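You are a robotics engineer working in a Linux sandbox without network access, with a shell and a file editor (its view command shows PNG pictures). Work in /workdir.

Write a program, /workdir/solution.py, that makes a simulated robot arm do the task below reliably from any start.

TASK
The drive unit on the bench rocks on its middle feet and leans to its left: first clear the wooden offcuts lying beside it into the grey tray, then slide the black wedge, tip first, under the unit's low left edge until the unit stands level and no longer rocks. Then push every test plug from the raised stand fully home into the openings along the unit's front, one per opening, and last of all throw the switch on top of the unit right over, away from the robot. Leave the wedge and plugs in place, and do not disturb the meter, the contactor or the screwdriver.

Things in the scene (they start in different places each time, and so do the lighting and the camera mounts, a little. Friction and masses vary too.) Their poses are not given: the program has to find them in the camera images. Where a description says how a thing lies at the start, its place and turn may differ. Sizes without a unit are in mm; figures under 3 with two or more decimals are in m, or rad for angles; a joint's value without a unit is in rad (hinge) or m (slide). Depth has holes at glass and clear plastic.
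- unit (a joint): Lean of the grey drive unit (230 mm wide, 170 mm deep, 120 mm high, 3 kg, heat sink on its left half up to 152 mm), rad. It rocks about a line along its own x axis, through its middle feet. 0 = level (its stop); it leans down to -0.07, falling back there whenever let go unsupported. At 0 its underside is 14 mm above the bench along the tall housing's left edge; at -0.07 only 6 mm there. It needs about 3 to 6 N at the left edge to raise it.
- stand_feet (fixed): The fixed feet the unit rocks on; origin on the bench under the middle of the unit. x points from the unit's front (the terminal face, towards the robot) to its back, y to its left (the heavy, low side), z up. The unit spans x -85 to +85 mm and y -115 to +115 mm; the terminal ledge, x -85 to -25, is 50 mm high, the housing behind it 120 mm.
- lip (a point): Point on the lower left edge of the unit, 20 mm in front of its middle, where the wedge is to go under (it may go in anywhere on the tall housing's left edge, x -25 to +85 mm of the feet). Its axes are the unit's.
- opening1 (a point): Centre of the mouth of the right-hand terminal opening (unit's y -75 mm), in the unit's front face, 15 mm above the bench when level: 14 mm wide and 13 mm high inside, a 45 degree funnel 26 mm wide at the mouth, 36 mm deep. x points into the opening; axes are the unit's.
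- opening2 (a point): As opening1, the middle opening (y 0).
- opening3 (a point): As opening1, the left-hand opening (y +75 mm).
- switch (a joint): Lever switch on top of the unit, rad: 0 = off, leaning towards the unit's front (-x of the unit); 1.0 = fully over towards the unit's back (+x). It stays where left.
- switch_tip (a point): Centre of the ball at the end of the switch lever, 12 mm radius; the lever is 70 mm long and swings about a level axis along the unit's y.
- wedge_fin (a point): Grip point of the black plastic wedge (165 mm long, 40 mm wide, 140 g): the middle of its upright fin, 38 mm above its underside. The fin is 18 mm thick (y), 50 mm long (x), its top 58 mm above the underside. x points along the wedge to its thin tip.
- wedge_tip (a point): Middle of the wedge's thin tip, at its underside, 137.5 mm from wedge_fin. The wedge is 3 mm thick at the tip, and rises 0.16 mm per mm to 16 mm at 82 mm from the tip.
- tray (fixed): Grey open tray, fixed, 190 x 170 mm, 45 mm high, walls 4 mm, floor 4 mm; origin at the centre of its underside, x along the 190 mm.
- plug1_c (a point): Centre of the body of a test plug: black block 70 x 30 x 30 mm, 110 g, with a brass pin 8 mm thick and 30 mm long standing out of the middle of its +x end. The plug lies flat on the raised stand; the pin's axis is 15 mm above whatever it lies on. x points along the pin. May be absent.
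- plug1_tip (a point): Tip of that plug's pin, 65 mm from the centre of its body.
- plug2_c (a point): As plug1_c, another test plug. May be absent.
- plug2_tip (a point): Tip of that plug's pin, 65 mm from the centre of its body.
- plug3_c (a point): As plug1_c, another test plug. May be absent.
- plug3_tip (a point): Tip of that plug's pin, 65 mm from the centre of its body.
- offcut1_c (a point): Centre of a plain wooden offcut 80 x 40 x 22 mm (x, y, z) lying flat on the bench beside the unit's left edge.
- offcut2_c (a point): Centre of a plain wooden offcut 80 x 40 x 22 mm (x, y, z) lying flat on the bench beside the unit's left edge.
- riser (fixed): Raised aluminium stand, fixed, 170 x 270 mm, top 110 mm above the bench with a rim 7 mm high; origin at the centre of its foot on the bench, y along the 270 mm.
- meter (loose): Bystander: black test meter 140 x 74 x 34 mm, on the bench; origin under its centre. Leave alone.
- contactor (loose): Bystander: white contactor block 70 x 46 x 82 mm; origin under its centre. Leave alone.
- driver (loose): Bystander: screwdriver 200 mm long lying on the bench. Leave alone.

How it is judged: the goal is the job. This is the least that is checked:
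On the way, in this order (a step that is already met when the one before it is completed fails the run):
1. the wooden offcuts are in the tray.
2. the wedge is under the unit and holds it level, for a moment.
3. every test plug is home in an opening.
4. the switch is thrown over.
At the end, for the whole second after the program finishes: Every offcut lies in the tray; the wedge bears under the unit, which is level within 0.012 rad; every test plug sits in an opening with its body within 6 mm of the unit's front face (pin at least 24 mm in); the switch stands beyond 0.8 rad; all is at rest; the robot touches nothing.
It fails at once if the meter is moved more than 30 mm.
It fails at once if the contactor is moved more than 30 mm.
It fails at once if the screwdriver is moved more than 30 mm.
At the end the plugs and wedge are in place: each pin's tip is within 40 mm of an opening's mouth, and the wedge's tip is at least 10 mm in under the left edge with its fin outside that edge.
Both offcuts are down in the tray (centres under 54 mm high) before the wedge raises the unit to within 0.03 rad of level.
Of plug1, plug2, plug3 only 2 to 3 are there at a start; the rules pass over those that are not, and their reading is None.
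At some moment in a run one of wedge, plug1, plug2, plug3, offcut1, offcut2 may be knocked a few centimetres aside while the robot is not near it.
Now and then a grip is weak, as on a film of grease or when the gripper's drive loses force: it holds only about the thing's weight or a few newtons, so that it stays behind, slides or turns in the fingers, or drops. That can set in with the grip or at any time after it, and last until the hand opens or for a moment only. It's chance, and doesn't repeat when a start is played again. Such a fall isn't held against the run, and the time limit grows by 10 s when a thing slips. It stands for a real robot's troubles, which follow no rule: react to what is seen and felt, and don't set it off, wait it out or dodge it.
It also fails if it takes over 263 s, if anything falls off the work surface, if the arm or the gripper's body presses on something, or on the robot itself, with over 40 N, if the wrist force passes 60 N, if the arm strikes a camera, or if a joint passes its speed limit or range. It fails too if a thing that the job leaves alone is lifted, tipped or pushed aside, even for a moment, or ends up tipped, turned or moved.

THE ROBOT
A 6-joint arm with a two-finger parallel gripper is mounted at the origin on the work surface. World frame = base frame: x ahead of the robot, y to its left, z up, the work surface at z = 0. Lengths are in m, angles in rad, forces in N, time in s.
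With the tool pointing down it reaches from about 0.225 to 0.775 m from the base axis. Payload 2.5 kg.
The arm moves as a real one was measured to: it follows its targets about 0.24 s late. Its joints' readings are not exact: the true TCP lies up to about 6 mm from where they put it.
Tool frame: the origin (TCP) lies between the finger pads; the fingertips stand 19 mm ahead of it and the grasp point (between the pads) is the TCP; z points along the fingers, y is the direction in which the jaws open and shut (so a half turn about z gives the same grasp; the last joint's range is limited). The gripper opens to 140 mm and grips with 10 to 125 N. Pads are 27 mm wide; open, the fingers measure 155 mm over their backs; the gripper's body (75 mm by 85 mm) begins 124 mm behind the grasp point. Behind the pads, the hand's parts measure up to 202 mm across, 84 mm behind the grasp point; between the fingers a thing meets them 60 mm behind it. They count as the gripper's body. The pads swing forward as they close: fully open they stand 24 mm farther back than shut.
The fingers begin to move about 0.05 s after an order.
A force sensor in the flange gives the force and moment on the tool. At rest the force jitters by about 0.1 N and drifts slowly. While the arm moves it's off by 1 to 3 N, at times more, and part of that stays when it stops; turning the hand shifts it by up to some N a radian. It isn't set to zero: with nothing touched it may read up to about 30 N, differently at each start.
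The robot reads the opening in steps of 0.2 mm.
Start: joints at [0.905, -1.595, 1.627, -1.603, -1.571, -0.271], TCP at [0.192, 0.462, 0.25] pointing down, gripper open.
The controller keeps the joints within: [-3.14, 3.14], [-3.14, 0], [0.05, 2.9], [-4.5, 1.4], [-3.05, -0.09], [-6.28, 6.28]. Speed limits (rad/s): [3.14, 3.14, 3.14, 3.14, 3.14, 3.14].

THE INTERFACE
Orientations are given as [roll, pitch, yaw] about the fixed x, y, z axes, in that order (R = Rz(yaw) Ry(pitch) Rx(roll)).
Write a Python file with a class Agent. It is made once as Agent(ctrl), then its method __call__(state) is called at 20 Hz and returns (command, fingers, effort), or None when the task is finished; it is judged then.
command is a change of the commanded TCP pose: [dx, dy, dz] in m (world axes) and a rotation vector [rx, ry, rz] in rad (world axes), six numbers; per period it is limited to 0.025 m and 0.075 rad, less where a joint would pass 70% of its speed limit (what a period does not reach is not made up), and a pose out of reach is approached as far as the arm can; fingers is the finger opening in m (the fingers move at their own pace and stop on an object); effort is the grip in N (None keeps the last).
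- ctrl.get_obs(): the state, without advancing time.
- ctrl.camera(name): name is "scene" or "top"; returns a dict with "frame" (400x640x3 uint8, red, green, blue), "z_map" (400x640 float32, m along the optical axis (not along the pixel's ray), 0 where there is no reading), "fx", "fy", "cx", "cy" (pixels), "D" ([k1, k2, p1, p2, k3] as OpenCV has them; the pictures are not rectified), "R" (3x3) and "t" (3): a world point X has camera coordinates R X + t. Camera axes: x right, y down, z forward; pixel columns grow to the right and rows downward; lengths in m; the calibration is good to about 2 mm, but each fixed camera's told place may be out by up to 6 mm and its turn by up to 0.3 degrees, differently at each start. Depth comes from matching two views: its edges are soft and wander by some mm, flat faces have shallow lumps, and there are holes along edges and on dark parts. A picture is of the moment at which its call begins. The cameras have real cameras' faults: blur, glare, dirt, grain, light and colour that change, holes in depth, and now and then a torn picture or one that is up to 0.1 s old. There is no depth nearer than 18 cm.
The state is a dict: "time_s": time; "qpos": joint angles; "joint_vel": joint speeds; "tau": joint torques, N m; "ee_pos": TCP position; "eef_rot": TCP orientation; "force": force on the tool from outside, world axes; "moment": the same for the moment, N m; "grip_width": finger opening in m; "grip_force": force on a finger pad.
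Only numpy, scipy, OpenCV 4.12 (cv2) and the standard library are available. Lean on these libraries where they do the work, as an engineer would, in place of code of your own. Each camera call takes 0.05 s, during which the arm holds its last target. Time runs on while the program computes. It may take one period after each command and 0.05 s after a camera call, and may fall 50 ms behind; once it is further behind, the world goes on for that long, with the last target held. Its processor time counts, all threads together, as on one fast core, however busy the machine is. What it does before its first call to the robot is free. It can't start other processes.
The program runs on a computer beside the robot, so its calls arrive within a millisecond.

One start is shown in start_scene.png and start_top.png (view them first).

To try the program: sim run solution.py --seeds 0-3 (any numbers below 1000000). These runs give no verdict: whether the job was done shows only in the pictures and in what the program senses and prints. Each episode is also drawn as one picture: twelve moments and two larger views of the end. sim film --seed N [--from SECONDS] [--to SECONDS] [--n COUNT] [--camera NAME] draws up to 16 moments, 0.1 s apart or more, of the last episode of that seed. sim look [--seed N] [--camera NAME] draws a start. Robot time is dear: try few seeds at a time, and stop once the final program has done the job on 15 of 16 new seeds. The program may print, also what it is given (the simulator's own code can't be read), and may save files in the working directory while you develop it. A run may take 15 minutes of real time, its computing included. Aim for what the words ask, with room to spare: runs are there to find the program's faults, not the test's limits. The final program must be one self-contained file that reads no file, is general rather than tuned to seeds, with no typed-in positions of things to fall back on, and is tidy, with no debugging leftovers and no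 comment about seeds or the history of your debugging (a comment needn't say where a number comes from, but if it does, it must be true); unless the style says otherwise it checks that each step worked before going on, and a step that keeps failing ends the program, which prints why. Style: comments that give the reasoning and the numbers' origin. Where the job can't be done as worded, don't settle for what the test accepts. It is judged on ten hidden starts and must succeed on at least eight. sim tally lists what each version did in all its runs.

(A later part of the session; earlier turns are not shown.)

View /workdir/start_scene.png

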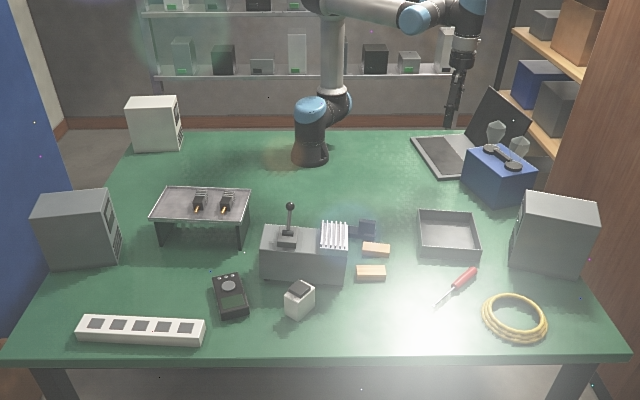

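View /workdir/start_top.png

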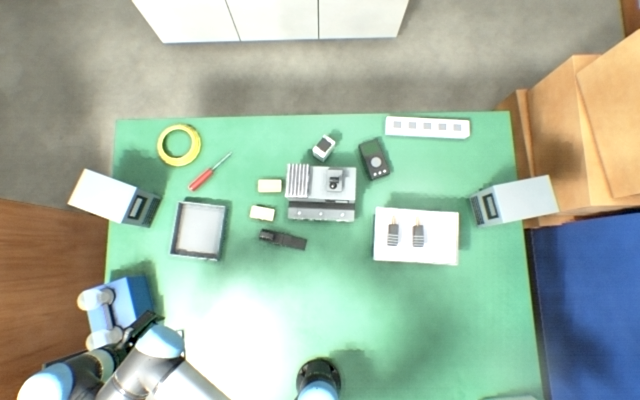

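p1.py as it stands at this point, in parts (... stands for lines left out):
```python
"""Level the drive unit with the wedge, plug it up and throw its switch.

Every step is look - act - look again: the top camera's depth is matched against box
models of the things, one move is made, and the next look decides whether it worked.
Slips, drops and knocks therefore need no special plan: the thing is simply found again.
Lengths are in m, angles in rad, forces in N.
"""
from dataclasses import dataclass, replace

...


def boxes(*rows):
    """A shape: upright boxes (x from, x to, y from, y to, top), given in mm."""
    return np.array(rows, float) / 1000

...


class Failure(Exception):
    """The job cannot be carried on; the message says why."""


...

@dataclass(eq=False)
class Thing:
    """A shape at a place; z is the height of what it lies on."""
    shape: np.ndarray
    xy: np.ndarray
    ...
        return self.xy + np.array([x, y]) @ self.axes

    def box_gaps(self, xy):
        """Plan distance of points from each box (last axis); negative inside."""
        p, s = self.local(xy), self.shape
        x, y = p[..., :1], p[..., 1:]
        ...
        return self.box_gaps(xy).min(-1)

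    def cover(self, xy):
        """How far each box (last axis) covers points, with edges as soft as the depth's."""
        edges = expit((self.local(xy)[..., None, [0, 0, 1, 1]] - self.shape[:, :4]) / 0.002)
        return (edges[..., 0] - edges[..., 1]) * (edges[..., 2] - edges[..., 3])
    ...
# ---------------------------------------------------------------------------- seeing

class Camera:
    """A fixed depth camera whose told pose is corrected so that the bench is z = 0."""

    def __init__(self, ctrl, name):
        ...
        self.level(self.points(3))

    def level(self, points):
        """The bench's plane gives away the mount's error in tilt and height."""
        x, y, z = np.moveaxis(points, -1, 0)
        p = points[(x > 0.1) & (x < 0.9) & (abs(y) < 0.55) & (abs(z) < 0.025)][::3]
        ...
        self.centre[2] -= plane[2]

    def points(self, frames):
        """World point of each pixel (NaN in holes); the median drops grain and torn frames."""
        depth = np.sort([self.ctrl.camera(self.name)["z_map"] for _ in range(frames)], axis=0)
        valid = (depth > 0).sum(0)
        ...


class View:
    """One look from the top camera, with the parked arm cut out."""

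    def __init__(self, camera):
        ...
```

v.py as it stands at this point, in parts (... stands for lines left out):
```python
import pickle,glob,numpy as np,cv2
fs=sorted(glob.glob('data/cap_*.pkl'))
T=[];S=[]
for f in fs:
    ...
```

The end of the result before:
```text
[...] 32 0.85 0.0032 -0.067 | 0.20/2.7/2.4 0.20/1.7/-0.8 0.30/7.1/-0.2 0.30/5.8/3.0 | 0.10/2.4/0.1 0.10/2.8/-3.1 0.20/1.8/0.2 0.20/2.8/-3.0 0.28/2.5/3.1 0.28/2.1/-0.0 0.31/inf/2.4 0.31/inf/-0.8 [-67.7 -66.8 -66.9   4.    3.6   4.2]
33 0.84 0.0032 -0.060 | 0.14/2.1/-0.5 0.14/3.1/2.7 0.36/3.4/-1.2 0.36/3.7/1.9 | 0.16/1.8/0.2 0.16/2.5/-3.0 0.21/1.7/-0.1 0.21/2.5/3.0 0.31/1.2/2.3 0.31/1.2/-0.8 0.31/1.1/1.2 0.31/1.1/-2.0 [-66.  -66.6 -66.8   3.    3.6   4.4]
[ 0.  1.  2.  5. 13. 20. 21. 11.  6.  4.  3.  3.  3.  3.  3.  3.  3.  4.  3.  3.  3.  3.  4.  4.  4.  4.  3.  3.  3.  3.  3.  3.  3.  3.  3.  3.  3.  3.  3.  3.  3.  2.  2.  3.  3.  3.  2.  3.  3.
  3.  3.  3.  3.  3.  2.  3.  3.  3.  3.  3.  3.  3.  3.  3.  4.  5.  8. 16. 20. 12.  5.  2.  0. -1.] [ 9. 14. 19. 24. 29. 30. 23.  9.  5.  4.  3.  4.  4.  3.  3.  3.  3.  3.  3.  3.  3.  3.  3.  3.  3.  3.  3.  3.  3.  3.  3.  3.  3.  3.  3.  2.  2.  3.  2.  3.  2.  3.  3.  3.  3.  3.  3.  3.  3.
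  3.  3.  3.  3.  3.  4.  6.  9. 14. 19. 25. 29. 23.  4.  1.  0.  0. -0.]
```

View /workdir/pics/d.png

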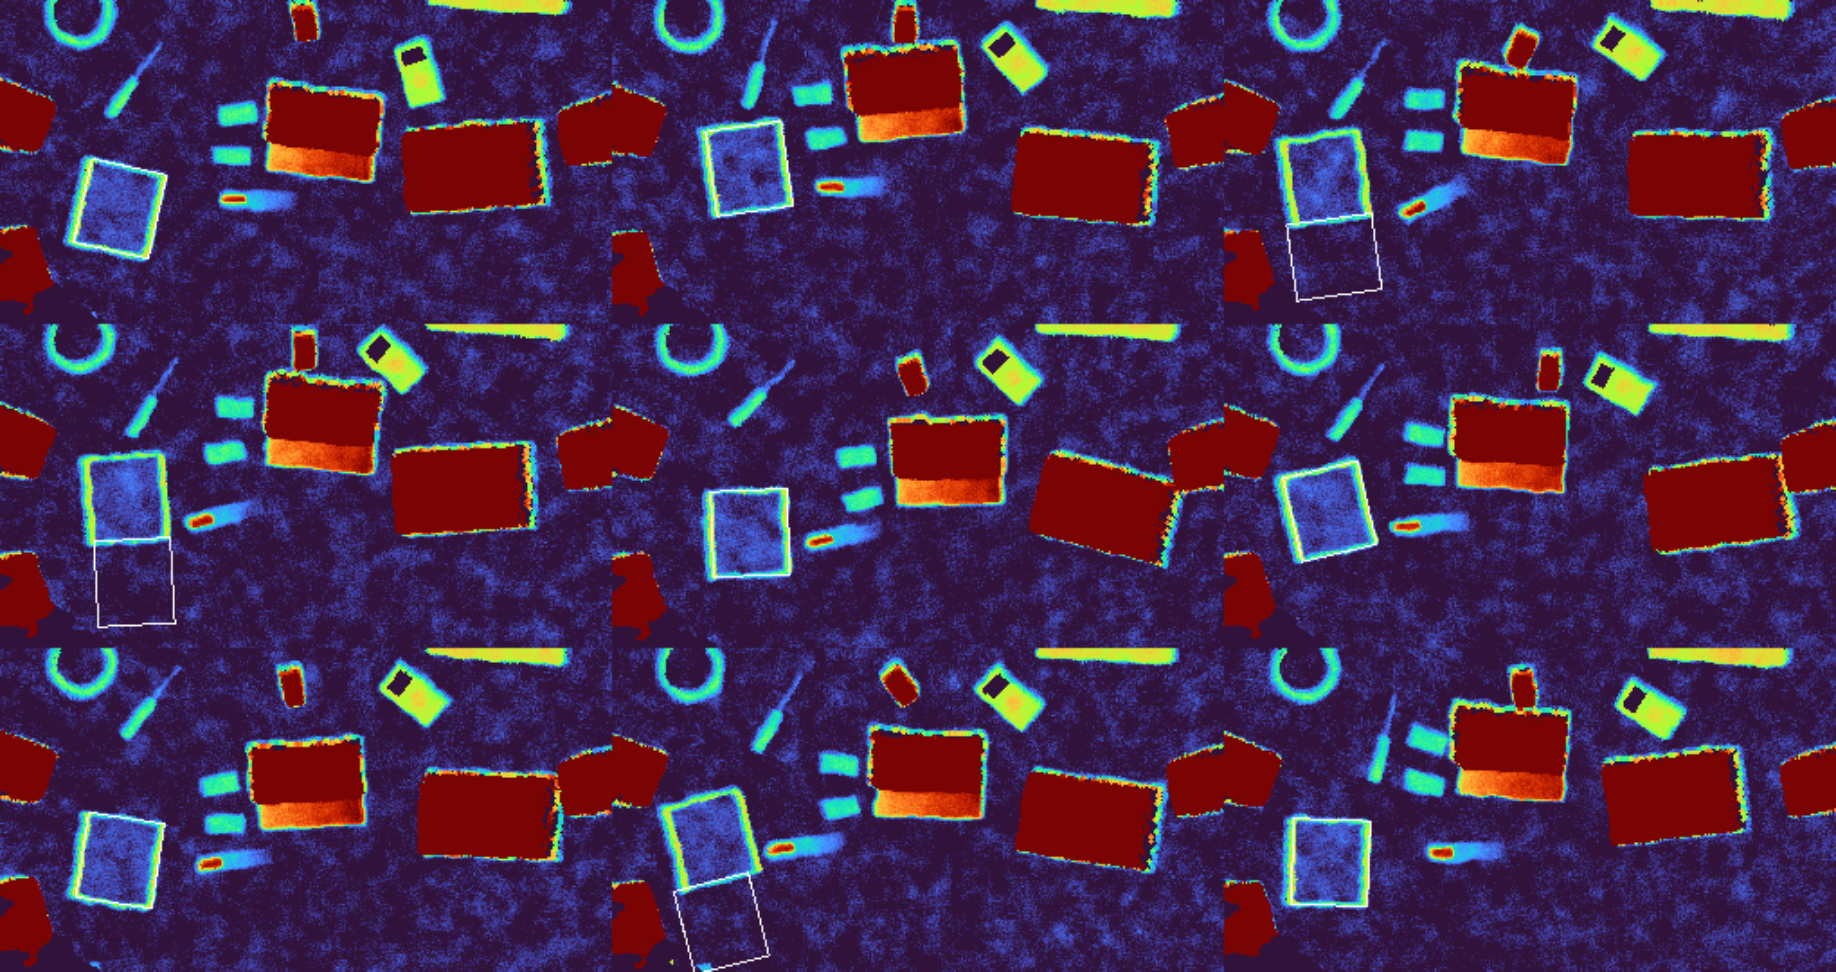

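```bash
cd /workdir; cat > solution.py <<'E'
"""Level the drive unit with the wedge, plug it up and throw its switch.

Every step is look - act - look again: the top camera's depth is matched against box
models of the things, one move is made, and the next look decides whether it worked.
After a slip, a drop or a knock the thing is simply found again where it now lies.
Lengths are in m, angles in rad, forces in N.
"""
from collections import Counter
from dataclasses import dataclass, replace
from itertools import product

import cv2
import numpy as np
from scipy.optimize import least_squares
from scipy.spatial.transform import Rotation
from scipy.special import expit

cv2.setNumThreads(1)


def boxes(*rows):
    """A shape: upright boxes (x from, x to, y from, y to, top), given in mm."""
    return np.array(rows, float) / 1000


def walls(half_x, half_y, half_thick, top):
    x, y, t = half_x, half_y, half_thick
    return boxes((-x - t, -x + t, -y, y, top), (x - t, x + t, -y, y, top),
                 (-x, x, -y - t, -y + t, top), (-x, x, y - t, y + t, top))


# Sizes are the task's, except the outlines of the heat sink, the switch's base and the
# screwdriver's handle and shaft, which were read off the depth pictures.
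UNIT = boxes((-85, 85, -115, 115, 50), (-25, 85, -115, 115, 120),
             (-25, 85, 45, 115, 147), (5, 75, -72, -18, 138))
STAND = boxes((-85, 85, -135, 135, 110))
STAND_RIM = walls(83, 133, 2, 117)
TRAY = walls(93, 83, 2, 45)
TRAY_BLURRED = walls(93, 83, 7, 28)       # the thin walls as they show in the height map
DRIVER = boxes((-50, 50, -12, 12, 24), (50, 150, -3, 3, 15))
OFFCUT = boxes((-40, 40, -20, 20, 22))
OFFCUT_ON_EDGE = boxes((-40, 40, -11, 11, 40))
PLUG = boxes((-35, 35, -15, 15, 30), (35, 65, -4, 4, 19))
WEDGE = boxes((-25, 25, -9, 9, 58), (-27.5, 69, -20, 20, 16),     # the ramp as three steps
              (69, 103, -20, 20, 11), (103, 137.5, -20, 20, 6))

UNIT_FRONT, UNIT_LEFT = -0.085, 0.115
OPENINGS = (0.075, 0.0, -0.075)           # farthest from the stand first
START_LEAN = -0.07
STAND_TOP, TRAY_FLOOR = 0.110, 0.004
PLUG_HALF, PLUG_TIP = 0.035, 0.065
WEDGE_TIP = 0.1375
LEVEL_DEPTH = (0.014 - 0.003) / 0.16      # how far in the wedge is 14 mm thick
LEVER, BALL = 0.070, 0.012
SWITCH_PIVOT_X = 0.040                    # the middle of the switch's base
SWITCH_SWING = 0.5                        # half the lever's travel, either side of upright

# Plan-view height map: covers what the arm can reach in front of its base.
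CELL = 0.004
MAP_ORIGIN, MAP_SIZE = np.array([0.16, -0.68]), (180, 340)
CELLS = MAP_ORIGIN + CELL * np.moveaxis(np.indices(MAP_SIZE), 0, -1)

PERIOD = 0.05
TIME_LIMIT = 263.0
TRAVEL_Z = 0.26       # the fingertips clear the switch's ball, the highest thing, by 18 mm
PARK_X = 0.28         # from here the arm hides none of the work from the top camera
FINGERTIP = 0.019
FINGER = 0.0075       # thickness of a fingertip: (155 - 140) / 2
# A light grip doubles as a force limit: on a hard stop the thing slides in the fingers.
GRIP = 15.0
# The arm measured 55 N/mm against the bench and needs about 0.1 s to stop, so a bare
# finger may meet something rigid no faster than this.
CREEP = 0.006
TRIES = 6


class Failure(Exception):
    """The job cannot be carried on; the message says why."""


class Retry(Exception):
    """This move went wrong; let go, look again and plan afresh."""


def unit_vector(yaw):
    return np.array([np.cos(yaw), np.sin(yaw)])


def wrap(angle, period=2 * np.pi):
    return (angle + period / 2) % period - period / 2


def turns(first, last, step):
    return np.radians(np.arange(first, last, step))


@dataclass(eq=False)
class Thing:
    """A shape at a place; z is the height of what it lies on."""
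    shape: np.ndarray
    xy: np.ndarray
    yaw: float
    z: float = 0.0
    lean: float = 0.0

    @property
    def top(self):
        return self.z + self.shape[:, 4].max()

    @property
    def axes(self):
        return np.array([unit_vector(self.yaw), unit_vector(self.yaw + np.pi / 2)])

    def local(self, xy):
        return (xy - self.xy) @ self.axes.T

    def world(self, x, y=0.0):
        return self.xy + np.array([x, y]) @ self.axes

    def turned(self, angle):
        return replace(self, yaw=self.yaw + angle)

    def box_gaps(self, xy):
        """Plan distance of points from each box (last axis); negative inside."""
        p, s = self.local(xy), self.shape
        x, y = p[..., :1], p[..., 1:]
        return np.maximum(np.maximum(s[:, 0] - x, x - s[:, 1]), np.maximum(s[:, 2] - y, y - s[:, 3]))

    def gap(self, xy):
        return self.box_gaps(xy).min(-1)

    def cover(self, xy):
        """How far each box (last axis) covers points, with edges as soft as the depth's."""
        edges = expit((self.local(xy)[..., None, [0, 0, 1, 1]] - self.shape[:, :4]) / 0.002)
        return (edges[..., 0] - edges[..., 1]) * (edges[..., 2] - edges[..., 3])

    def outline(self):
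        """Points (x, y, top) every 5 mm or less around each box, overhang of a lean included."""
        points = []
        for x0, x1, y0, y1, top in self.shape:
            y1 -= min(self.lean, 0) * top
            corners = np.array([(x0, y0), (x1, y0), (x1, y1), (x0, y1), (x0, y0)])
            for a, b in zip(corners, corners[1:]):
                side = np.linspace(a, b, int(np.linalg.norm(b - a) / 0.005) + 2)
                points.append(np.c_[self.xy + side @ self.axes, np.full(len(side), self.z + top)])
        return np.vstack(points)


# ---------------------------------------------------------------------------- seeing

class Camera:
    """A fixed depth camera whose told pose is corrected so that the bench is z = 0."""

    def __init__(self, ctrl, name):
        self.ctrl, self.name = ctrl, name
        shot = ctrl.camera(name)
        rows, cols = shot["z_map"].shape
        matrix = np.array([[shot["fx"], 0, shot["cx"]], [0, shot["fy"], shot["cy"]], [0, 0, 1]])
        pixels = np.dstack(np.meshgrid(np.arange(cols), np.arange(rows))).astype(float)
        flat = cv2.undistortPoints(pixels.reshape(-1, 1, 2), matrix, np.asarray(shot["D"]))
        self.rays = np.dstack([flat.reshape(rows, cols, 2), np.ones((rows, cols))]) @ shot["R"]
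        self.centre = -shot["R"].T @ shot["t"]
        self.level(self.points(3))

    def level(self, points):
        """The bench's plane gives away the mount's error in tilt and height."""
        x, y, z = np.moveaxis(points, -1, 0)
        p = points[(x > 0.1) & (x < 0.9) & (abs(y) < 0.55) & (abs(z) < 0.025)][::3]
        design = np.c_[p[:, :2] - self.centre[:2], np.ones(len(p))]
        keep = np.ones(len(p), bool)
        for band in (0.010, 0.006, 0.004, 0.004):
            plane = np.linalg.lstsq(design[keep], p[keep, 2], rcond=None)[0]
            keep = abs(design @ plane - p[:, 2]) < band
        self.rays = self.rays @ Rotation.from_rotvec([-plane[1], plane[0], 0]).as_matrix().T
        self.centre[2] -= plane[2]

    def points(self, frames):
        """World point of each pixel (NaN in holes); the median drops grain and torn frames."""
        depth = np.sort([self.ctrl.camera(self.name)["z_map"] for _ in range(frames)], axis=0)
        valid = (depth > 0).sum(0)
        middle = [np.minimum(frames - valid + k // 2, frames - 1) for k in (valid - 1, valid)]
        depth = np.take_along_axis(depth, np.array(middle), 0).mean(0)
        return self.centre + self.rays * np.where(valid > 0, depth, np.nan)[..., None]


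def cell_of(xy):
    index = np.rint((xy - MAP_ORIGIN) / CELL).astype(int)
    return tuple(np.clip(index, 0, np.array(MAP_SIZE) - 1).T)


def grow(image, cells):
    return cv2.dilate(image, cv2.getStructuringElement(cv2.MORPH_ELLIPSE, (2 * cells + 1,) * 2))


class View:
    """One look from the top camera, with the parked arm cut out."""

    def __init__(self, camera):
        self.eye = camera.centre
        self.image = points = camera.points(5)
        # The parked hand is higher than 0.22 and nearer than 0.36, where nothing else is.
        arm = grow(np.uint8((points[..., 2] > 0.22) & (points[..., 0] < 0.36)), 4) > 0
        inside = (points[..., :2] > CELLS[0, 0]) & (points[..., :2] < CELLS[-1, -1])
        self.points = points[inside.all(-1) & ~arm]
        height = np.full(MAP_SIZE, -1.0, np.float32)
        np.maximum.at(height, cell_of(self.points[:, :2]), self.points[:, 2])
        self.height = np.maximum(np.where(height < -0.5, grow(height, 1), height), 0)

    def shadow(self, thing, ground=0.0):
        """Cells at height ground that the thing covers or hides, its soft edge included."""
        mask = np.zeros(MAP_SIZE, np.uint8)
        for x0, x1, y0, y1, top in thing.shape:
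            foot = thing.xy + np.array(list(product((x0, x1), (y0, y1)))) @ thing.axes
            head = foot - thing.lean * top * thing.axes[1] - self.eye[:2]
            head = self.eye[:2] + head * (self.eye[2] - ground) / (self.eye[2] - thing.z - top)
            corners = np.transpose(cell_of(np.vstack([foot, head]))[::-1]).astype(np.int32)
            cv2.fillConvexPoly(mask, cv2.convexHull(np.ascontiguousarray(corners)), 1)
        return grow(mask, 2) > 0

    def refine(self, thing, usable=None, fit_lean=False):
        """Fit a thing's pose to the depth pixels around it; returns (misfit, Thing).

        The shape is cut into layers and each pixel's ray is followed through them, so
        that side faces and hidden ground do not pull the fit aside.
        """
        top = thing.shape[:, 4].max()
        span = abs(thing.shape[:, :4]).max() * 1.5 + 0.02
        p = self.points[(abs(self.points[:, :2] - thing.xy) < span).all(1)]
        # The same pixels serve both ways round, so that the two misfits can be compared.
        near = np.minimum(thing.gap(p[:, :2]), thing.turned(np.pi).gap(p[:, :2])) < 0.014
        p = p[near & (p[:, 2] < thing.top + 0.015)]
        if usable is not None:
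            p = p[usable[cell_of(p[:, :2])]]
        if len(p) < 30:
            return np.inf, thing
        slope = (p[:, :2] - self.eye[:2]) / (p[:, 2:] - self.eye[2])
        levels = np.unique(np.r_[thing.shape[:, 4], np.arange(0, top - 0.005, max(0.012, top / 5))])
        mids, steps = (levels[1:] + levels[:-1])[::-1] / 2, np.diff(levels)[::-1]
        cuts = self.eye[:2] + slope * (thing.z + mids - self.eye[2])[:, None, None]
        present = (thing.shape[:, 4] > mids[:, None])[:, None, :]

        def posed(v):
            return replace(thing, xy=thing.xy + v[:2], yaw=thing.yaw + v[2],
                           lean=thing.lean + (v[4] if fit_lean else 0))

        def misfit(v):
            t = posed(v)
            cover = t.cover(cuts + t.lean * mids[:, None, None] * t.axes[1])
            cover = np.maximum.accumulate((cover * present).max(-1))
            tilt = t.lean * t.local(p[:, :2])[:, 1] * cover[-1]
            return thing.z + v[3] + steps @ cover + tilt - p[:, 2]

        scale = [0.004, 0.004, 0.06, 0.004] + [0.03] * fit_lean
        fit = least_squares(misfit, np.zeros(len(scale)), x_scale=scale, loss="soft_l1",
                            f_scale=0.004, max_nfev=12, xtol=1e-3, ftol=1e-3)
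        return float(np.mean(abs(fit.fun))), posed(fit.x)

    def refine_pointed(self, thing, usable):
        """As refine, for a thing whose thin end may point either way."""
        return min((self.refine(thing.turned(a), usable) for a in (0, np.pi)), key=lambda f: f[0])


def search(height, known, shape, yaws, allowed):
    """Slide a shape's origin over the allowed cells of a height map; returns (misfit, Thing).

    The misfit is the squared error over the shape and a rim around it, as a share of the
    shape's own squared height: 0 is a perfect match, 1 is bare bench.
    """
    if not allowed.any():
        return np.inf, None
    half = int(np.hypot(abs(shape[:, :2]).max(), abs(shape[:, 2:4]).max()) / CELL) + 4
    patch = CELL * (np.moveaxis(np.indices((2 * half + 1,) * 2), 0, -1) - half)
    crop = tuple(slice(max(i.min() - half, 0), i.max() + half + 1) for i in np.nonzero(allowed))
    # Square roots keep a thing's low parts from being outweighed by its tall ones.
    image = np.sqrt(np.clip(height[crop] - 0.003, 0, 1.5 * shape[:, 4].max())) * known[crop]

    def slide(over, kernel):
        return cv2.filter2D(np.float32(over), -1, np.float32(kernel), borderType=cv2.BORDER_CONSTANT)

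    best = np.inf, None
    for yaw in yaws:
        thing = Thing(shape, np.zeros(2), yaw)
        model = np.sqrt(np.maximum((thing.cover(patch) * shape[:, 4]).max(-1) - 0.003, 0))
        # A hidden cell costs 0.3 of what a bare one does.
        error = 1 + (slide(image ** 2, thing.gap(patch) < 0.010) - 2 * slide(image, model)
                     - 0.7 * slide(~known[crop], model ** 2)) / (model ** 2).sum()
        error[~allowed[crop]] = np.inf
        cell = np.unravel_index(error.argmin(), error.shape)
        if error[cell] < best[0]:
            best = error[cell], Thing(shape, CELLS[crop][cell], yaw)
    return best


class Bench:
    """What lies where, in the top camera's version of the world frame."""

    def __init__(self, ctrl):
        self.top, self.scene = Camera(ctrl, "top"), Camera(ctrl, "scene")
        view = View(self.top)
        everywhere = np.ones(MAP_SIZE, bool)

        def fixture(name, shape, yaws, allowed, worst):
            misfit, thing = search(view.height, everywhere, shape, yaws, allowed)
            if misfit > worst:
                raise Failure(f"cannot find the {name}")
            return thing

        tall = view.height > 0.09
        unit = fixture("unit", UNIT, turns(-42, 43, 6), tall, 0.25)
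        self.unit = view.refine(replace(unit, lean=START_LEAN), fit_lean=True)[1]
        self.lean_bias = self.unit.lean - START_LEAN
        self.unit.lean = START_LEAN
        self.stand = view.refine(fixture("stand", STAND, turns(-90, 90, 9), tall, 0.25))[1]
        tray = fixture("tray", TRAY_BLURRED, turns(-90, 90, 5), view.height < 0.015, 0.7)
        self.tray = view.refine(replace(tray, shape=TRAY))[1]

        self.on_stand = self.stand.gap(CELLS) < 0.004
        self.in_tray = (abs(self.tray.local(CELLS)) < (0.093, 0.083)).all(-1)
        self.ground = STAND_TOP * self.on_stand + TRAY_FLOOR * self.in_tray
        self.fixed_known = ~(view.shadow(self.tray) | view.shadow(self.stand) & ~self.on_stand)
        self.driver = self.find_driver(view)
        self.fixed_known &= ~view.shadow(self.driver)

        # Offcuts start beside the left edge. Whatever the first look leaves unexplained is
        # clutter, and is never taken for a work piece afterwards.
        self.clutter = np.zeros(MAP_SIZE, bool)
        self.offcut_zone = (abs(self.unit.local(CELLS) - (0, UNIT_LEFT + 0.09)) < (0.17, 0.11)).all(-1)
        self.plug_zone, self.plug_count = self.on_stand, 3
        self.update(view)
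        self.plug_count = len(self.plugs)
        if self.plug_count < 2:
            raise Failure("cannot find two plugs on the stand")
        self.clutter = grow(np.uint8(self.unexplained), 1) > 0
        self.offcut_zone = ~self.on_stand

    def find_driver(self, view):
        """Its shaft hardly shows in depth, so it is kept clear of by a model of it."""
        known = self.fixed_known & ~view.shadow(self.unit)
        allowed = known & (abs(view.height - 0.024) < 0.008)
        fits = []
        for _ in range(3):
            thing = search(view.height, known, DRIVER[:1], turns(0, 180, 15), allowed)[1]
            if thing is not None:
                allowed = allowed & (thing.gap(CELLS) > 0.03)
                fits.append(view.refine_pointed(replace(thing, shape=DRIVER), known))
        if not fits:
            raise Failure("cannot find the screwdriver")
        return min(fits, key=lambda fit: fit[0])[1]

    def offcuts_cleared(self):
        """From here on a block outside the tray is a plug, wherever it may have dropped."""
        self.offcut_zone, self.plug_zone = self.in_tray, ~self.in_tray

    def update(self, view=None):
        self.view = view = view or View(self.top)
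        self.pictures = (self.top, view.image), (self.scene, self.scene.points(1))
        rise = view.height - self.ground
        known = self.fixed_known & ~view.shadow(self.unit)

        def take(shapes, yaws, zone, count):
            """Find up to count things, best first, striking each off the map."""
            found = []
            while len(found) < count:
                allowed = zone & known & ~self.clutter
                misfit, thing = min((search(rise, known, s, yaws, allowed & (rise > 0.7 * s[0, 4]))
                                     for s in shapes), key=lambda fit: fit[0])
                if misfit > 0.5:
                    break
                # It may lie on another thing rather than on the ground.
                ground = self.ground[cell_of(thing.xy)]
                core = known & (thing.box_gaps(CELLS)[..., 0] < -0.004)
                raised = np.median(view.height[core]) - thing.top if core.any() else ground
                thing.z = raised if raised > ground + 0.008 else ground
                usable = known & (abs(self.ground - ground) < 0.01)
                refine = view.refine_pointed if thing.shape is PLUG else view.refine
                found.append(refine(thing, usable)[1])
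                known[view.shadow(found[-1], ground)] = False
            return found

        self.wedges = take([WEDGE], turns(0, 360, 10), ~self.on_stand, 1)
        self.offcuts = take([OFFCUT, OFFCUT_ON_EDGE], turns(0, 180, 15), self.offcut_zone, 2)
        self.plugs = take([PLUG], turns(0, 360, 18), self.plug_zone, self.plug_count)
        self.unexplained = known & (rise > 0.014)

    def missing(self):
        for name, things, count in (("the wedge", self.wedges, 1), ("an offcut", self.offcuts, 2),
                                    ("a plug", self.plugs, self.plug_count)):
            if len(things) < count:
                return name
        return None

    def measure_lean(self):
        """Refit the unit; the error this fit showed on the known starting lean is taken off."""
        usable = ~np.any([t.gap(CELLS) < 0.006 for t in self.plugs + self.wedges], 0)
        usable |= self.unit.gap(CELLS) < 0
        self.unit = self.view.refine(self.unit, usable, fit_lean=True)[1]
        self.unit.lean -= self.lean_bias
        return self.unit.lean

    def switch(self):
        """The switch's angle and its ball's centre (x, y in the unit's frame, z)."""
        p = self.view.points
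        p = p[(p[:, 2] > 0.175) & (p[:, 2] < 0.25)]
        p = p[self.unit.gap(p[:, :2]) < 0.01]
        if len(p) < 5:
            raise Retry("cannot see the switch")
        cap = p[p[:, 2] > np.sort(p[:, 2])[-3] - BALL]
        x, y = self.unit.local(cap[:, :2].mean(0))
        angle = SWITCH_SWING + np.arcsin(np.clip((x - SWITCH_PIVOT_X) / LEVER, -1, 1))
        # The pixels of a ball's cap lie on average 2/3 of its radius above its centre.
        return angle, np.array([x, y, cap[:, 2].mean() - 2 / 3 * BALL])

    def disturbed(self):
        """Has a work piece left its place since the last look?

        The arm in front of a thing only makes the depth nearer, so pixels that now lie
        farther off mean that the thing has gone.
        """
        for camera, before in self.pictures:
            sunk = before[..., 2] - camera.points(1)[..., 2] > 0.012
            area = (before[..., 2] > 0.015) & (before[..., 2] < 0.15) & (before[..., 0] > MAP_ORIGIN[0])
            p, sunk = before[area], sunk[area]
            for thing in self.wedges + self.offcuts + self.plugs:
                own = (abs(p[:, 2] - thing.top) < 0.007) & (thing.gap(p[:, :2]) < 0.004)
                if sunk[own].sum() > max(12, 0.18 * own.sum()):
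                    return True
        return False

    def obstacles(self, *ignored):
        """Points (x, y, top) of everything that stands on the bench."""
        things = [self.unit, self.stand, replace(self.stand, shape=STAND_RIM), self.tray, self.driver]
        things += self.wedges + self.offcuts + self.plugs
        clutter = np.c_[CELLS[self.unexplained], self.view.height[self.unexplained]]
        return np.vstack([t.outline() for t in things if t not in ignored] + [clutter])


# -------------------------------------------------------------------------- planning

def hand_shape(opening):
    """The hand as boxes like a shape's, but ending in each box's underside above the TCP.

    Pads, finger stubs, links, knuckles, body and wrist: from the task's figures and from
    pictures of the hand at several openings.
    """
    half = opening / 2
    rows = [(0.014, half + FINGER, -FINGERTIP), (0.014, half + 0.016, 0.015),
            (0.020, half + 0.032, 0.042), (0.020, 0.066, 0.095),
            (0.040, 0.045, 0.124), (0.060, 0.060, 0.200)]
    return np.array([(-x, x, -y, y, z) for x, y, z in rows])


def as_load(thing):
    """A thing's boxes in the form of hand_shape's."""
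    return replace(thing, shape=thing.shape * (1, 1, 1, 1, 0))


def nearby(points, xy, radius=0.2):
    return points[(abs(points[:, :2] - xy) < radius).all(1)]


def clearance(body, points):
    """Sideways room between a hand or a load and the obstacles that reach up to it."""
    points = nearby(points, body.xy)
    reach = points[:, 2:] > body.z + body.shape[:, 4] - 0.003
    return np.min(body.box_gaps(points[:, :2]), where=reach, initial=0.1)


def lift_needed(body, points, margin):
    """How much higher a hand or a load must be to top the obstacles within margin of it."""
    points = nearby(points, body.xy)
    close = body.box_gaps(points[:, :2]) < margin
    return np.max(points[:, 2:] - body.z - body.shape[:, 4], where=close, initial=-1.0)


@dataclass
class Grasp:
    """How the hand sits on a thing: shift along it, turn against it, height above its base."""
    shift: float
    turn: float
    height: float
    width: float
    opening: float

    def hand(self, thing, opening=None):
        return Thing(hand_shape(opening or self.opening), thing.world(self.shift),
                     thing.yaw + self.turn, thing.z + self.height)

    @property
    def release(self):
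        return self.width + 0.014

    @property
    def sideways(self):
        return abs(wrap(self.turn, np.pi)) < 0.1


def plan_grasp(thing, points, sideways_only=False):
    """The grasp with most room for error, both inside and outside the fingers: (room, Grasp)."""
    _, length, _, width, _ = 2 * thing.shape[0]
    if thing.shape is WEDGE:
        height, options = 0.042, [(0.0, 0.0, width), (-0.008, 0.0, width)]
    else:
        # Fingertips 8 mm above the ground: more than the arm's error and the stand's rim.
        height = FINGERTIP + 0.008
        options = [(shift, 0.0, width) for shift in (0.0, -0.01, 0.01, -0.02)]
        if thing.shape is not PLUG:
            options += [(0.02, 0.0, width), (0.0, np.pi / 2, length)]
        elif not sideways_only:
            options.append(((PLUG_TIP - PLUG_HALF) / 2, np.pi / 2, PLUG_TIP + PLUG_HALF))
    plans = []
    for (shift, turn, across), slack in product(options, (0.016, 0.012, 0.009, 0.006)):
        grasp = Grasp(shift, turn, height, across, across + 2 * slack)
        room = min(slack, clearance(grasp.hand(thing), points))
        plans.append((room - 0.2 * abs(shift) - 0.005 * turn, grasp))
    return max(plans, key=lambda plan: plan[0])


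def plan_tray_place(bench, offcut, grasp):
    """A place towards one end of the tray, which leaves the other end to the next offcut."""
    tray, points = bench.tray, bench.obstacles(offcut)

    def merit(place):
        room = min(clearance(as_load(place), points), clearance(grasp.hand(place, grasp.release), points))
        x, y = abs(tray.local(place.xy))
        return min(room, 0.018) + 0.02 * (x - y) - 0.001 * abs(place.yaw - offcut.yaw)

    places = [Thing(offcut.shape, tray.world(x, y), offcut.yaw + wrap(tray.yaw + a - offcut.yaw, np.pi), TRAY_FLOOR)
              for x, y, a in product((-0.05, -0.038, 0, 0.038, 0.05), (-0.04, -0.02, 0, 0.02, 0.04), (0, np.pi / 2))]
    place = max(places, key=merit)
    # With no room on the floor it is let go just above what is in the way.
    place.z += max(0, *(lift_needed(b, points, 0.005) for b in (as_load(place), grasp.hand(place, grasp.release))))
    return place


def plan_carry(bench, thing, goal, grasp):
    """The lowest way to carry a thing, so that a drop does no harm: the poses to pass through.

    The ways tried are the straight one and those round a corner square to the unit.
    """
    unit, points = bench.unit, bench.obstacles(thing)
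    keep_off = np.vstack([unit.outline(), bench.driver.outline()])
    (x0, y0), (x1, y1) = unit.local(thing.xy), unit.local(goal.xy)
    goal = replace(goal, yaw=thing.yaw + wrap(goal.yaw - thing.yaw))
    corners = [(x0, y1), (x1, y0), (x0, y1 + 0.04), (min(x0, x1) - 0.06, (y0 + y1) / 2)]
    routes = [[thing, goal]]
    routes += [[thing, replace(thing, xy=unit.world(*c), yaw=yaw), goal]
               for c, yaw in product(corners, (thing.yaw, goal.yaw))]
    plans = []
    for route in routes:
        z, length, risky = max(thing.z, goal.z), 0.0, False
        for a, b in zip(route, route[1:]):
            leg = np.linalg.norm(b.xy - a.xy) + 0.1 * abs(b.yaw - a.yaw)
            length += leg + 0.1
            for s in np.linspace(0, 1, int(leg / 0.02) + 2):
                pose = Thing(thing.shape, a.xy + s * (b.xy - a.xy), a.yaw + s * (b.yaw - a.yaw))
                z = max(z, lift_needed(as_load(pose), points, 0.011),
                        lift_needed(grasp.hand(pose, grasp.width), points, 0.011))
                risky = risky or lift_needed(as_load(pose), keep_off, 0.005) > 0
        plans.append((z + 0.1 * length + 0.1 * risky, z + 0.015, route))
    _, z, route = min(plans, key=lambda plan: plan[0])
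    return [replace(pose, z=z) for pose in route]


@dataclass
class Lane:
    """The wedge's way in: its tip crosses the left edge squarely at the unit's x = entry.

    Where the screwdriver or the tray leaves no room behind it, the wedge starts askew and
    swings square about its tip while that is between 10 and 45 mm in.
    """
    unit: Thing
    entry: float
    skew: float

    @property
    def start(self):
        # 24 mm clears the leaning heat sink; askew, one corner of the tip leads.
        return -0.024 - 0.02 * abs(np.sin(self.skew))

    def pose(self, depth):
        yaw = self.unit.yaw - np.pi / 2 + np.interp(depth, (0.010, 0.045), (self.skew, 0))
        tip = self.unit.world(self.entry, UNIT_LEFT - depth)
        return Thing(WEDGE, tip - WEDGE_TIP * unit_vector(yaw), yaw)


def plan_lane(bench, wedge):
    points = bench.obstacles(wedge, bench.unit)
    hand = Grasp(0.0, 0.0, 0.042, 0.018, 0.05).hand

    def room(lane):
        poses = [lane.pose(depth) for depth in np.linspace(lane.start, 0.05, 9)]
        return min(min(clearance(as_load(p), points), clearance(hand(p), points)) for p in poses)

    # Entries keep the whole 40 mm width under the tall housing (x -25 to 85), 15 mm to spare.
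    lanes = [Lane(bench.unit, entry, skew) for entry, skew in product((0.025, 0.012, 0.045), turns(-30, 51, 10))]
    lane = max(lanes, key=lambda c: min(room(c), 0.022) - 0.01 * abs(c.skew))
    if room(lane) < 0.006:
        raise Failure("no room to slide the wedge in without touching something")
    return lane


# ---------------------------------------------------------------------------- moving

class Arm:
    """Moves of the downward-pointing hand, as generators that yield one command a period."""

    def __init__(self, state):
        self.state = state
        self.fingers, self.effort = state["grip_width"], GRIP
        self.yaw = state["eef_rot"][2]
        self.resync()

    def resync(self):
        """Commands are increments and can be clipped; at rest the reading is the target."""
        self.target = np.array(self.state["ee_pos"])
        self.rotation = Rotation.from_euler("xyz", self.state["eef_rot"])

    def step(self, target, yaw=None):
        self.yaw = self.yaw if yaw is None else yaw
        rotation = Rotation.from_euler("xyz", (np.pi, 0, self.yaw))
        shift = target - self.target
        shift *= min(1, 0.024 / max(np.linalg.norm(shift), 1e-9))
        turn = (rotation * self.rotation.inv()).as_rotvec()
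        self.target, self.rotation = self.target + shift, rotation
        yield np.r_[shift, turn], self.fingers, self.effort

    def wait(self, seconds):
        for _ in range(round(seconds / PERIOD)):
            yield from self.step(self.target)

    def settle(self):
        """Wait in free air until the arm has caught up with its target."""
        for _ in range(18):
            if np.linalg.norm(self.state["ee_pos"] - self.target) < 0.0005:
                return
            yield from self.step(self.target)
        self.resync()

    def tare(self):
        samples = []
        for _ in range(4):
            yield from self.step(self.target)
            samples.append(self.state["force"])
        return np.mean(samples, 0)

    def recoil(self, direction, distance):
        """Pull the target back behind the lagging arm, which stops it soonest."""
        goal = self.state["ee_pos"] - distance * direction
        while np.linalg.norm(goal - self.target) > 1e-6:
            yield from self.step(goal)

    def move(self, goal, yaw=None, speed=0.28, limit=18.0, steady=False, check=None):
        """A straight move; False if it was cut short by a force above limit.

        The default limit is well above the sensor's error in motion. Top speed and turn
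        rate keep the joints under the 70% at which commands are clipped.
        """
        start, yaw0, zero = self.target, self.yaw, np.array(self.state["force"])
        way = np.asarray(goal) - start
        turn = 0.0 if yaw is None else yaw - yaw0
        length = np.linalg.norm(way)
        if steady:
            progress = np.linspace(0, 1, int(length / speed / PERIOD) + 2)[1:]
        else:
            # Speed ramps up and down at 1 m/s^2; a turn counts as 0.25 m a radian.
            size = max(length, 0.25 * abs(turn), 1e-4)
            ramp = min(speed, np.sqrt(size))
            count = int((size / ramp + ramp) / PERIOD) + 1
            t = (np.arange(count) + 0.5) * PERIOD
            pace = np.minimum(np.minimum(t, t[::-1]), ramp)
            progress = np.cumsum(pace) / pace.sum()
        for s in progress:
            yield from self.step(start + s * way, yaw0 + s * turn)
            if np.linalg.norm(self.state["force"] - zero) > limit:
                yield from self.recoil(way / max(length, 1e-9), 0.004)
                return False
            if check:
                check()
        return True

    def must_move(self, goal, yaw=None, **options):
        if not (yield from self.move(goal, yaw, **options)):
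            raise Retry("the hand met something on its way")

    def at_height(self, z):
        return np.r_[self.target[:2], z]

    def set_fingers(self, opening):
        """Order an opening and wait until the fingers stand still."""
        self.fingers = opening
        yield from self.wait(0.15)
        for _ in range(20):
            width = self.state["grip_width"]
            yield from self.wait(0.1)
            if abs(self.state["grip_width"] - width) < 0.0005:
                return


# --------------------------------------------------------------------------- the job

class Agent:
    def __init__(self, ctrl):
        self.ctrl = ctrl
        self.arm = self.bench = None
        self.tries = Counter()
        # Arm readings minus camera coordinates, learnt from where things land. The
        # camera's and the arm's errors are each up to 6 mm.
        self.offset, self.offset_variance = np.zeros(2), np.eye(2) * 0.005 ** 2
        self.landed = None
        self.aimed = False
        self.wedge_stopped = False
        self.plug_stopped = set()
        self.script = self.run()

    def __call__(self, state):
        if self.arm is None:
            self.arm = Arm(state)
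        self.arm.state = state
        return next(self.script, None)

    def report(self, text):
        print(f"{self.arm.state['time_s']:6.1f} s  {text}")

    def run(self):
        try:
            yield from self.park()
            self.bench = Bench(self.ctrl)
            while True:
                try:
                    step = self.next_step()
                    if step is None:
                        self.report("done: offcuts in the tray, unit level, plugs home, switch over")
                        return
                    yield from step
                except Retry as trouble:
                    self.report(f"trying again: {trouble}")
                    self.count(str(trouble))
                    yield from self.let_go()
                yield from self.park()
                self.bench.update()
                self.learn_offset()
        except Failure as reason:
            self.report(f"giving up: {reason}")
            yield from self.let_go()
            yield from self.park()

    def count(self, what):
        self.tries[what] += 1
        if self.tries[what] > TRIES:
            raise Failure(f"'{what}' came up {TRIES + 1} times")

    def begin(self, what):
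        self.count(what)
        if self.arm.state["time_s"] > TIME_LIMIT:
            raise Failure(f"out of time before '{what}'")
        self.report(what)

    def next_step(self):
        """The first step, in the task's order, that the last look shows is still to do."""
        bench = self.bench
        if bench.missing():
            return self.look_around(bench.missing())
        outside = [o for o in bench.offcuts if not self.lies_in_tray(o)]
        if outside:
            return self.clear_offcut(outside)
        bench.offcuts_cleared()
        if not self.wedge_holds():
            return self.set_wedge()
        slots = {y: self.plug_at(y) for y in OPENINGS}
        for y, plug in slots.items():
            if plug is not None and not self.is_home(plug, y):
                return self.push_plug(plug, y)
        spare = [p for p in bench.plugs if p not in slots.values()]
        if spare:
            return self.fetch_plug(spare, [y for y in OPENINGS if slots[y] is None])
        angle, ball = bench.switch()
        self.report(f"switch at {angle:.2f} rad")
        return self.throw_switch(ball) if angle < 0.88 else None

    # ---- what counts as done

    def lies_in_tray(self, offcut):
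        inside = abs(self.bench.tray.local(offcut.outline()[:, :2])) < (0.097, 0.087)
        return inside.all() and offcut.z < 0.032

    def wedge_place(self):
        """Where the wedge's tip is along the left edge, how far in, and the wedge's skew."""
        unit, wedge = self.bench.unit, self.bench.wedges[0]
        x, y = unit.local(wedge.world(WEDGE_TIP))
        return x, UNIT_LEFT - y, wrap(wedge.yaw - unit.yaw + np.pi / 2)

    def wedge_holds(self):
        """Judged on the unit's lean and the wedge's depth; 8.6 mm of depth is the 0.012 rad allowed."""
        entry, depth, skew = self.wedge_place()
        if depth < 0 and self.bench.unit.lean == START_LEAN:
            return False
        lean = self.bench.measure_lean()
        self.report(f"wedge {1000 * depth:.0f} mm in, lean {lean:.3f} rad")
        slack = 0.007 if self.wedge_stopped else 0.002
        return abs(skew) < 0.5 and depth > LEVEL_DEPTH - slack and lean > -0.010

    def plug_at(self, y):
        """The plug that lies in, or lined up before, the opening at y."""
        unit = self.bench.unit
        for plug in self.bench.plugs:
            x, side = unit.local(plug.world(PLUG_TIP))
            if (abs(side - y) < 0.02 and -0.07 < x - UNIT_FRONT < 0.045 and plug.z < 0.01
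                    and abs(wrap(plug.yaw - unit.yaw)) < 0.4):
                return plug
        return None

    def plug_gap(self, plug):
        return UNIT_FRONT - self.bench.unit.local(plug.world(PLUG_HALF))[0]

    def is_home(self, plug, y):
        gap = self.plug_gap(plug)
        self.report(f"plug at y {1000 * y:.0f}: {1000 * gap:.1f} mm from the face")
        return gap < (0.006 if y in self.plug_stopped else 0.001)

    # ---- shared moves

    def tcp(self, hand):
        return np.r_[hand.xy + self.offset, hand.z]

    def facing(self, yaw):
        """Of a grasp's two equal hand turns, the one nearer the middle of the last joint's range."""
        return wrap(yaw - 0.5, np.pi) + 0.5

    def park(self, y=None):
        arm = self.arm
        yield from arm.move(arm.at_height(TRAVEL_Z), limit=30)
        y = np.clip(arm.target[1], -0.2, 0.2) if y is None else y
        yield from arm.move((PARK_X, y, TRAVEL_Z), limit=30)
        yield from arm.settle()

    def let_go(self):
        if self.arm.fingers == 0:
            yield from self.arm.set_fingers(self.arm.state["grip_width"] + 0.014)

    def look_around(self, name):
        self.begin(f"look for {name}")
        yield from self.park(-0.2 if self.arm.target[1] > 0 else 0.2)

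    def learn_offset(self):
        """The jaws centre a thing, so where it landed shows the offset across them (Kalman step)."""
        if self.landed is None:
            return
        (expected, tcp_offset, across), self.landed = self.landed, None
        bench = self.bench
        for thing in bench.offcuts + bench.plugs:
            miss = expected.xy - thing.xy
            if (thing.shape is expected.shape and np.linalg.norm(miss) < 0.018
                    and abs(wrap(thing.yaw - expected.yaw, np.pi)) < 0.15):
                # The offset changes by some 3 mm from place to place; a look is good to 1.5 mm.
                variance = self.offset_variance + np.eye(2) * 0.003 ** 2
                gain = variance @ across / (across @ variance @ across + 0.0015 ** 2)
                self.offset = self.offset + gain * (across @ (tcp_offset + miss - self.offset))
                self.offset_variance = variance - np.outer(gain, across @ variance)
                self.aimed = self.aimed or thing.shape is PLUG
                self.report(f"hand-eye offset {np.round(1000 * self.offset, 1)} mm")

    def close_on(self, grasp):
        yield from self.arm.set_fingers(0)
        if abs(self.arm.state["grip_width"] - grasp.width) > 0.006:
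            raise Retry("the fingers did not close on the thing squarely")

    def take(self, thing, grasp):
        arm, hand = self.arm, grasp.hand(thing)
        arm.fingers, arm.effort = grasp.opening, GRIP
        xy = self.tcp(hand)[:2]
        touch = thing.top + FINGERTIP     # TCP height at which a misplaced finger would land
        yield from arm.must_move(np.r_[xy, TRAVEL_Z], self.facing(hand.yaw))
        yield from arm.must_move(np.r_[xy, touch + 0.045])
        yield from arm.settle()
        if self.bench.disturbed():
            raise Retry("something was moved")
        yield from arm.must_move(np.r_[xy, touch + 0.005], speed=0.12, limit=10)
        yield from arm.wait(0.15)
        yield from arm.must_move(np.r_[xy, touch - 0.009], speed=CREEP, steady=True, limit=6)
        yield from arm.must_move(np.r_[xy, hand.z], speed=0.04, limit=8)
        yield from arm.wait(0.2)
        yield from self.close_on(grasp)

    def hold_at(self, pose, grasp):
        """TCP and hand turn that put the held thing at pose."""
        hand = grasp.hand(pose)
        return self.tcp(hand), self.arm.yaw + wrap(hand.yaw - self.arm.yaw, np.pi)

    def carry(self, thing, goal, grasp):
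        """Take a thing to goal and open the fingers 3 mm above it, so that it settles flat."""
        arm = self.arm
        route = plan_carry(self.bench, thing, goal, grasp)
        yield from self.take(thing, grasp)

        def still_held():
            if arm.state["grip_width"] < grasp.width - 0.008:
                raise Retry("the thing slipped out")

        twist = arm.yaw - thing.yaw
        for pose in route:
            yield from arm.must_move(self.tcp(grasp.hand(pose)), pose.yaw + twist, speed=0.22, check=still_held)
        z = goal.z + grasp.height
        yield from arm.settle()
        if arm.target[2] > z + 0.02:
            yield from arm.must_move(arm.at_height(z + 0.02), speed=0.2, limit=10, check=still_held)
        yield from arm.must_move(arm.at_height(z + 0.003), speed=0.03, limit=8, check=still_held)
        yield from arm.wait(0.25)
        yield from arm.set_fingers(grasp.release)

    def note_landing(self, goal, grasp):
        self.landed = goal, self.offset, grasp.hand(goal).axes[1]

    def grip_again(self, grasp):
        yield from self.arm.must_move(self.arm.at_height(grasp.height), limit=8)
        yield from self.arm.wait(0.2)
        yield from self.close_on(grasp)

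    def slide(self, pose_at, start, end, grasp, stop_force, give_way):
        """Slide the held thing along pose_at(s) until it meets its stop; end is where that should be.

        Returns whether the stop was felt. The hand rises to unload the bench and, with
        give_way, follows side forces, so that a funnel can steer it.
        """
        arm = self.arm
        shift = np.array([0.0, 0.0, 0.0006])
        tcp, yaw = self.hold_at(pose_at(start), grasp)
        yield from arm.must_move(arm.target + shift, limit=15)
        yield from arm.must_move(tcp + shift, yaw, speed=0.04, limit=15)
        yield from arm.wait(0.25)
        zero = yield from arm.tare()
        ahead, side = (np.r_[axis, 0] for axis in pose_at(end).axes)
        s, stopped = start, False
        for _ in range(round(16 / PERIOD)):
            force = arm.state["force"] - zero
            excess = force - np.clip(force, -2.5, 2.5)        # beyond the sensor's wander
            back = -force @ ahead
            if back > stop_force or np.linalg.norm(force) > 35:
                stopped = back > stop_force
                break
            if s > end + 0.010 or arm.state["grip_width"] < grasp.width - 0.008:
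                break
            speed = np.interp(end - s, (0.008, 0.016), (CREEP, 0.02))
            s += PERIOD * speed * np.clip(1.3 - back / stop_force, 0.3, 1)
            shift[2] += np.clip(4e-6 * excess[2], -5e-5, 1e-4)
            if give_way:
                shift += side * np.clip(5e-5 * excess @ side, -3e-4, 3e-4)
            tcp, yaw = self.hold_at(pose_at(s), grasp)
            yield from arm.step(tcp + shift, yaw)
        short = end - s + (arm.target - arm.state["ee_pos"]) @ ahead
        self.report(f"{'stopped' if stopped else 'no stop felt'} {1000 * short:.1f} mm short of the expected place")
        yield from arm.recoil(ahead, 0.0001)
        yield from arm.set_fingers(grasp.release)
        return stopped and short < 0.010

    # ---- the steps

    def easiest(self, things):
        plans = [(*plan_grasp(t, self.bench.obstacles(t)), t) for t in things]
        _, grasp, thing = max(plans, key=lambda plan: plan[0])
        return thing, grasp

    def clear_offcut(self, offcuts):
        self.begin("put an offcut in the tray")
        offcut, grasp = self.easiest(offcuts)
        place = plan_tray_place(self.bench, offcut, grasp)
        yield from self.carry(offcut, place, grasp)
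        self.note_landing(place, grasp)

    def set_wedge(self):
        self.begin("set the wedge")
        bench, self.wedge_stopped = self.bench, False
        wedge, grasp = self.easiest(bench.wedges)
        entry, depth, skew = self.wedge_place()
        if depth > -0.01 and -0.03 < entry < 0.09 and abs(skew) < 1:
            # Already under the edge: go on from there, squaring it on the way.
            lane = Lane(bench.unit, np.clip(entry, 0.005, 0.06), skew if depth < 0.045 else 0.0)
            yield from self.take(wedge, grasp)
        else:
            lane = plan_lane(bench, wedge)
            depth = lane.start
            yield from self.carry(wedge, lane.pose(depth), grasp)
            yield from self.grip_again(grasp)
        self.wedge_stopped = yield from self.slide(lane.pose, depth, LEVEL_DEPTH, grasp, 18.0, False)

    def plug_pose(self, y, gap):
        """A plug on the axis of the opening at y, its body gap away from the face."""
        unit = self.bench.unit
        return Thing(PLUG, unit.world(UNIT_FRONT - PLUG_HALF - gap, y), unit.yaw)

    def fetch_plug(self, plugs, openings):
        """Lay a plug before an opening. Until one has shown the hand-eye offset there, stop to look."""
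        y = openings[0]
        self.begin(f"fetch a plug for the opening at y {1000 * y:.0f}")
        self.plug_stopped.discard(y)
        plug, grasp = self.easiest(plugs)
        gap = 0.05 if grasp.sideways else 0.075       # 20 mm before the pin, or room for a finger too
        goal = self.plug_pose(y, gap)
        yield from self.carry(plug, goal, grasp)
        if self.aimed and grasp.sideways:
            yield from self.grip_again(grasp)
            yield from self.insert(y, gap, grasp)
        else:
            self.note_landing(goal, grasp)

    def push_plug(self, plug, y):
        self.begin(f"push home the plug at y {1000 * y:.0f}")
        _, grasp = plan_grasp(plug, self.bench.obstacles(plug), sideways_only=True)
        yield from self.take(plug, grasp)
        yield from self.insert(y, self.plug_gap(plug), grasp)

    def insert(self, y, gap, grasp):
        if (yield from self.slide(lambda s: self.plug_pose(y, -s), -gap, 0.0, grasp, 15.0, True)):
            self.plug_stopped.add(y)

    def throw_switch(self, ball):
        """Push the ball over with the flat back of the shut fingers, until the lever's stop is felt."""
        self.begin("throw the switch")
        arm, unit = self.arm, self.bench.unit
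        z = ball[2] + FINGERTIP - 0.012
        end = SWITCH_PIVOT_X + LEVER * np.sin(SWITCH_SWING)

        def behind(x, height):
            return np.r_[unit.world(x - BALL - FINGER, ball[1]) + self.offset, height]

        arm.fingers, arm.effort = 0, 60.0
        yield from arm.must_move(behind(ball[0] - 0.02, TRAVEL_Z), self.facing(unit.yaw + np.pi / 2))
        yield from arm.settle()
        yield from arm.must_move(arm.at_height(z), speed=0.08, limit=10)
        yield from arm.settle()
        if (yield from arm.move(behind(max(end - 0.012, ball[0] - 0.01), z), speed=0.03, limit=18)):
            yield from arm.move(behind(end + 0.010, z), speed=CREEP, steady=True, limit=8)
        yield from arm.move(arm.target - 0.012 * np.r_[unit.axes[0], 0], limit=40)
E
cat > t3.py <<'E'
import sys; from solution import *
import pickle,glob,time
np.set_printoptions(precision=3,suppress=True,linewidth=200)
fs=sorted(glob.glob('data/cap_*.pkl'))
class C:
    def __init__(s,f): s.d=pickle.load(open(f,'rb')); s.i=0
    def camera(s,n): s.i+=1; return s.d[n][s.i%len(s.d[n])]
def draw(b,extra=()):
    im=cv2.applyColorMap(np.uint8(np.clip(np.sqrt(b.view.height/.2),0,1)*255),cv2.COLORMAP_BONE);im[b.unexplained,2]=160
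    im=cv2.resize(im,None,fx=2,fy=2)
    for ts,col in(([b.unit,b.stand,b.tray,b.driver],(0,255,0)),(b.wedges+b.offcuts+b.plugs,(0,255,255)),(extra,(255,0,255))):
        for t in ts:
            for p in t.outline(): i,j=((p[:2]-MAP_ORIGIN)/CELL*2+.5).round().astype(int); im[np.clip(i,0,359),np.clip(j,0,679)]=col
    return im[::-1,::-1][:300,40:640]
if __name__=='__main__':
  ims=[]
  for i,f in enumerate(fs):
    t0=time.process_time();b=Bench(C(f));t1=time.process_time();b.update();t2=time.process_time()
    g=[plan_grasp(t,b.obstacles(t)) for t in b.offcuts+b.wedges+b.plugs]
    pl=plan_tray_place(b,b.offcuts[0],g[0][1]); r0=plan_carry(b,b.offcuts[0],pl,g[0][1]);t3=time.process_time()
    dis=b.disturbed();im0=b.offcuts;b.offcuts=[];w=b.wedges[0];l=plan_lane(b,w);r=plan_carry(b,w,l.pose(l.start),g[2][1]);t4=time.process_time()
    pts=b.obstacles(w,b.unit);room=min(clearance(as_load(l.pose(d)),pts) for d in np.linspace(l.start,.05,20));b.offcuts=im0
    print(i,b.missing(),b.plug_count,dis,'%.1f %.2f %.2f %.2f'%(t1-t0,t2-t1,t3-t2,t4-t3),np.array([x[0] for x in g])*1e3,'lane %.3f %.2f room %.3f'%(l.entry,l.skew,room),len(r),'%.3f %.3f'%(r[0].z,r0[0].z),'%.2f'%b.switch()[0],b.switch()[1])
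    ims.append(draw(b,[pl]+r[1:]))
  ims+=[ims[0]*0]*2
  for k in(0,1):cv2.imwrite(f'pics/d{k}.png',np.vstack([np.hstack(ims[k*18+i*3:k*18+i*3+3]) for i in range(6)]))
E
OMP_NUM_THREADS=1 python3 t3.py
```

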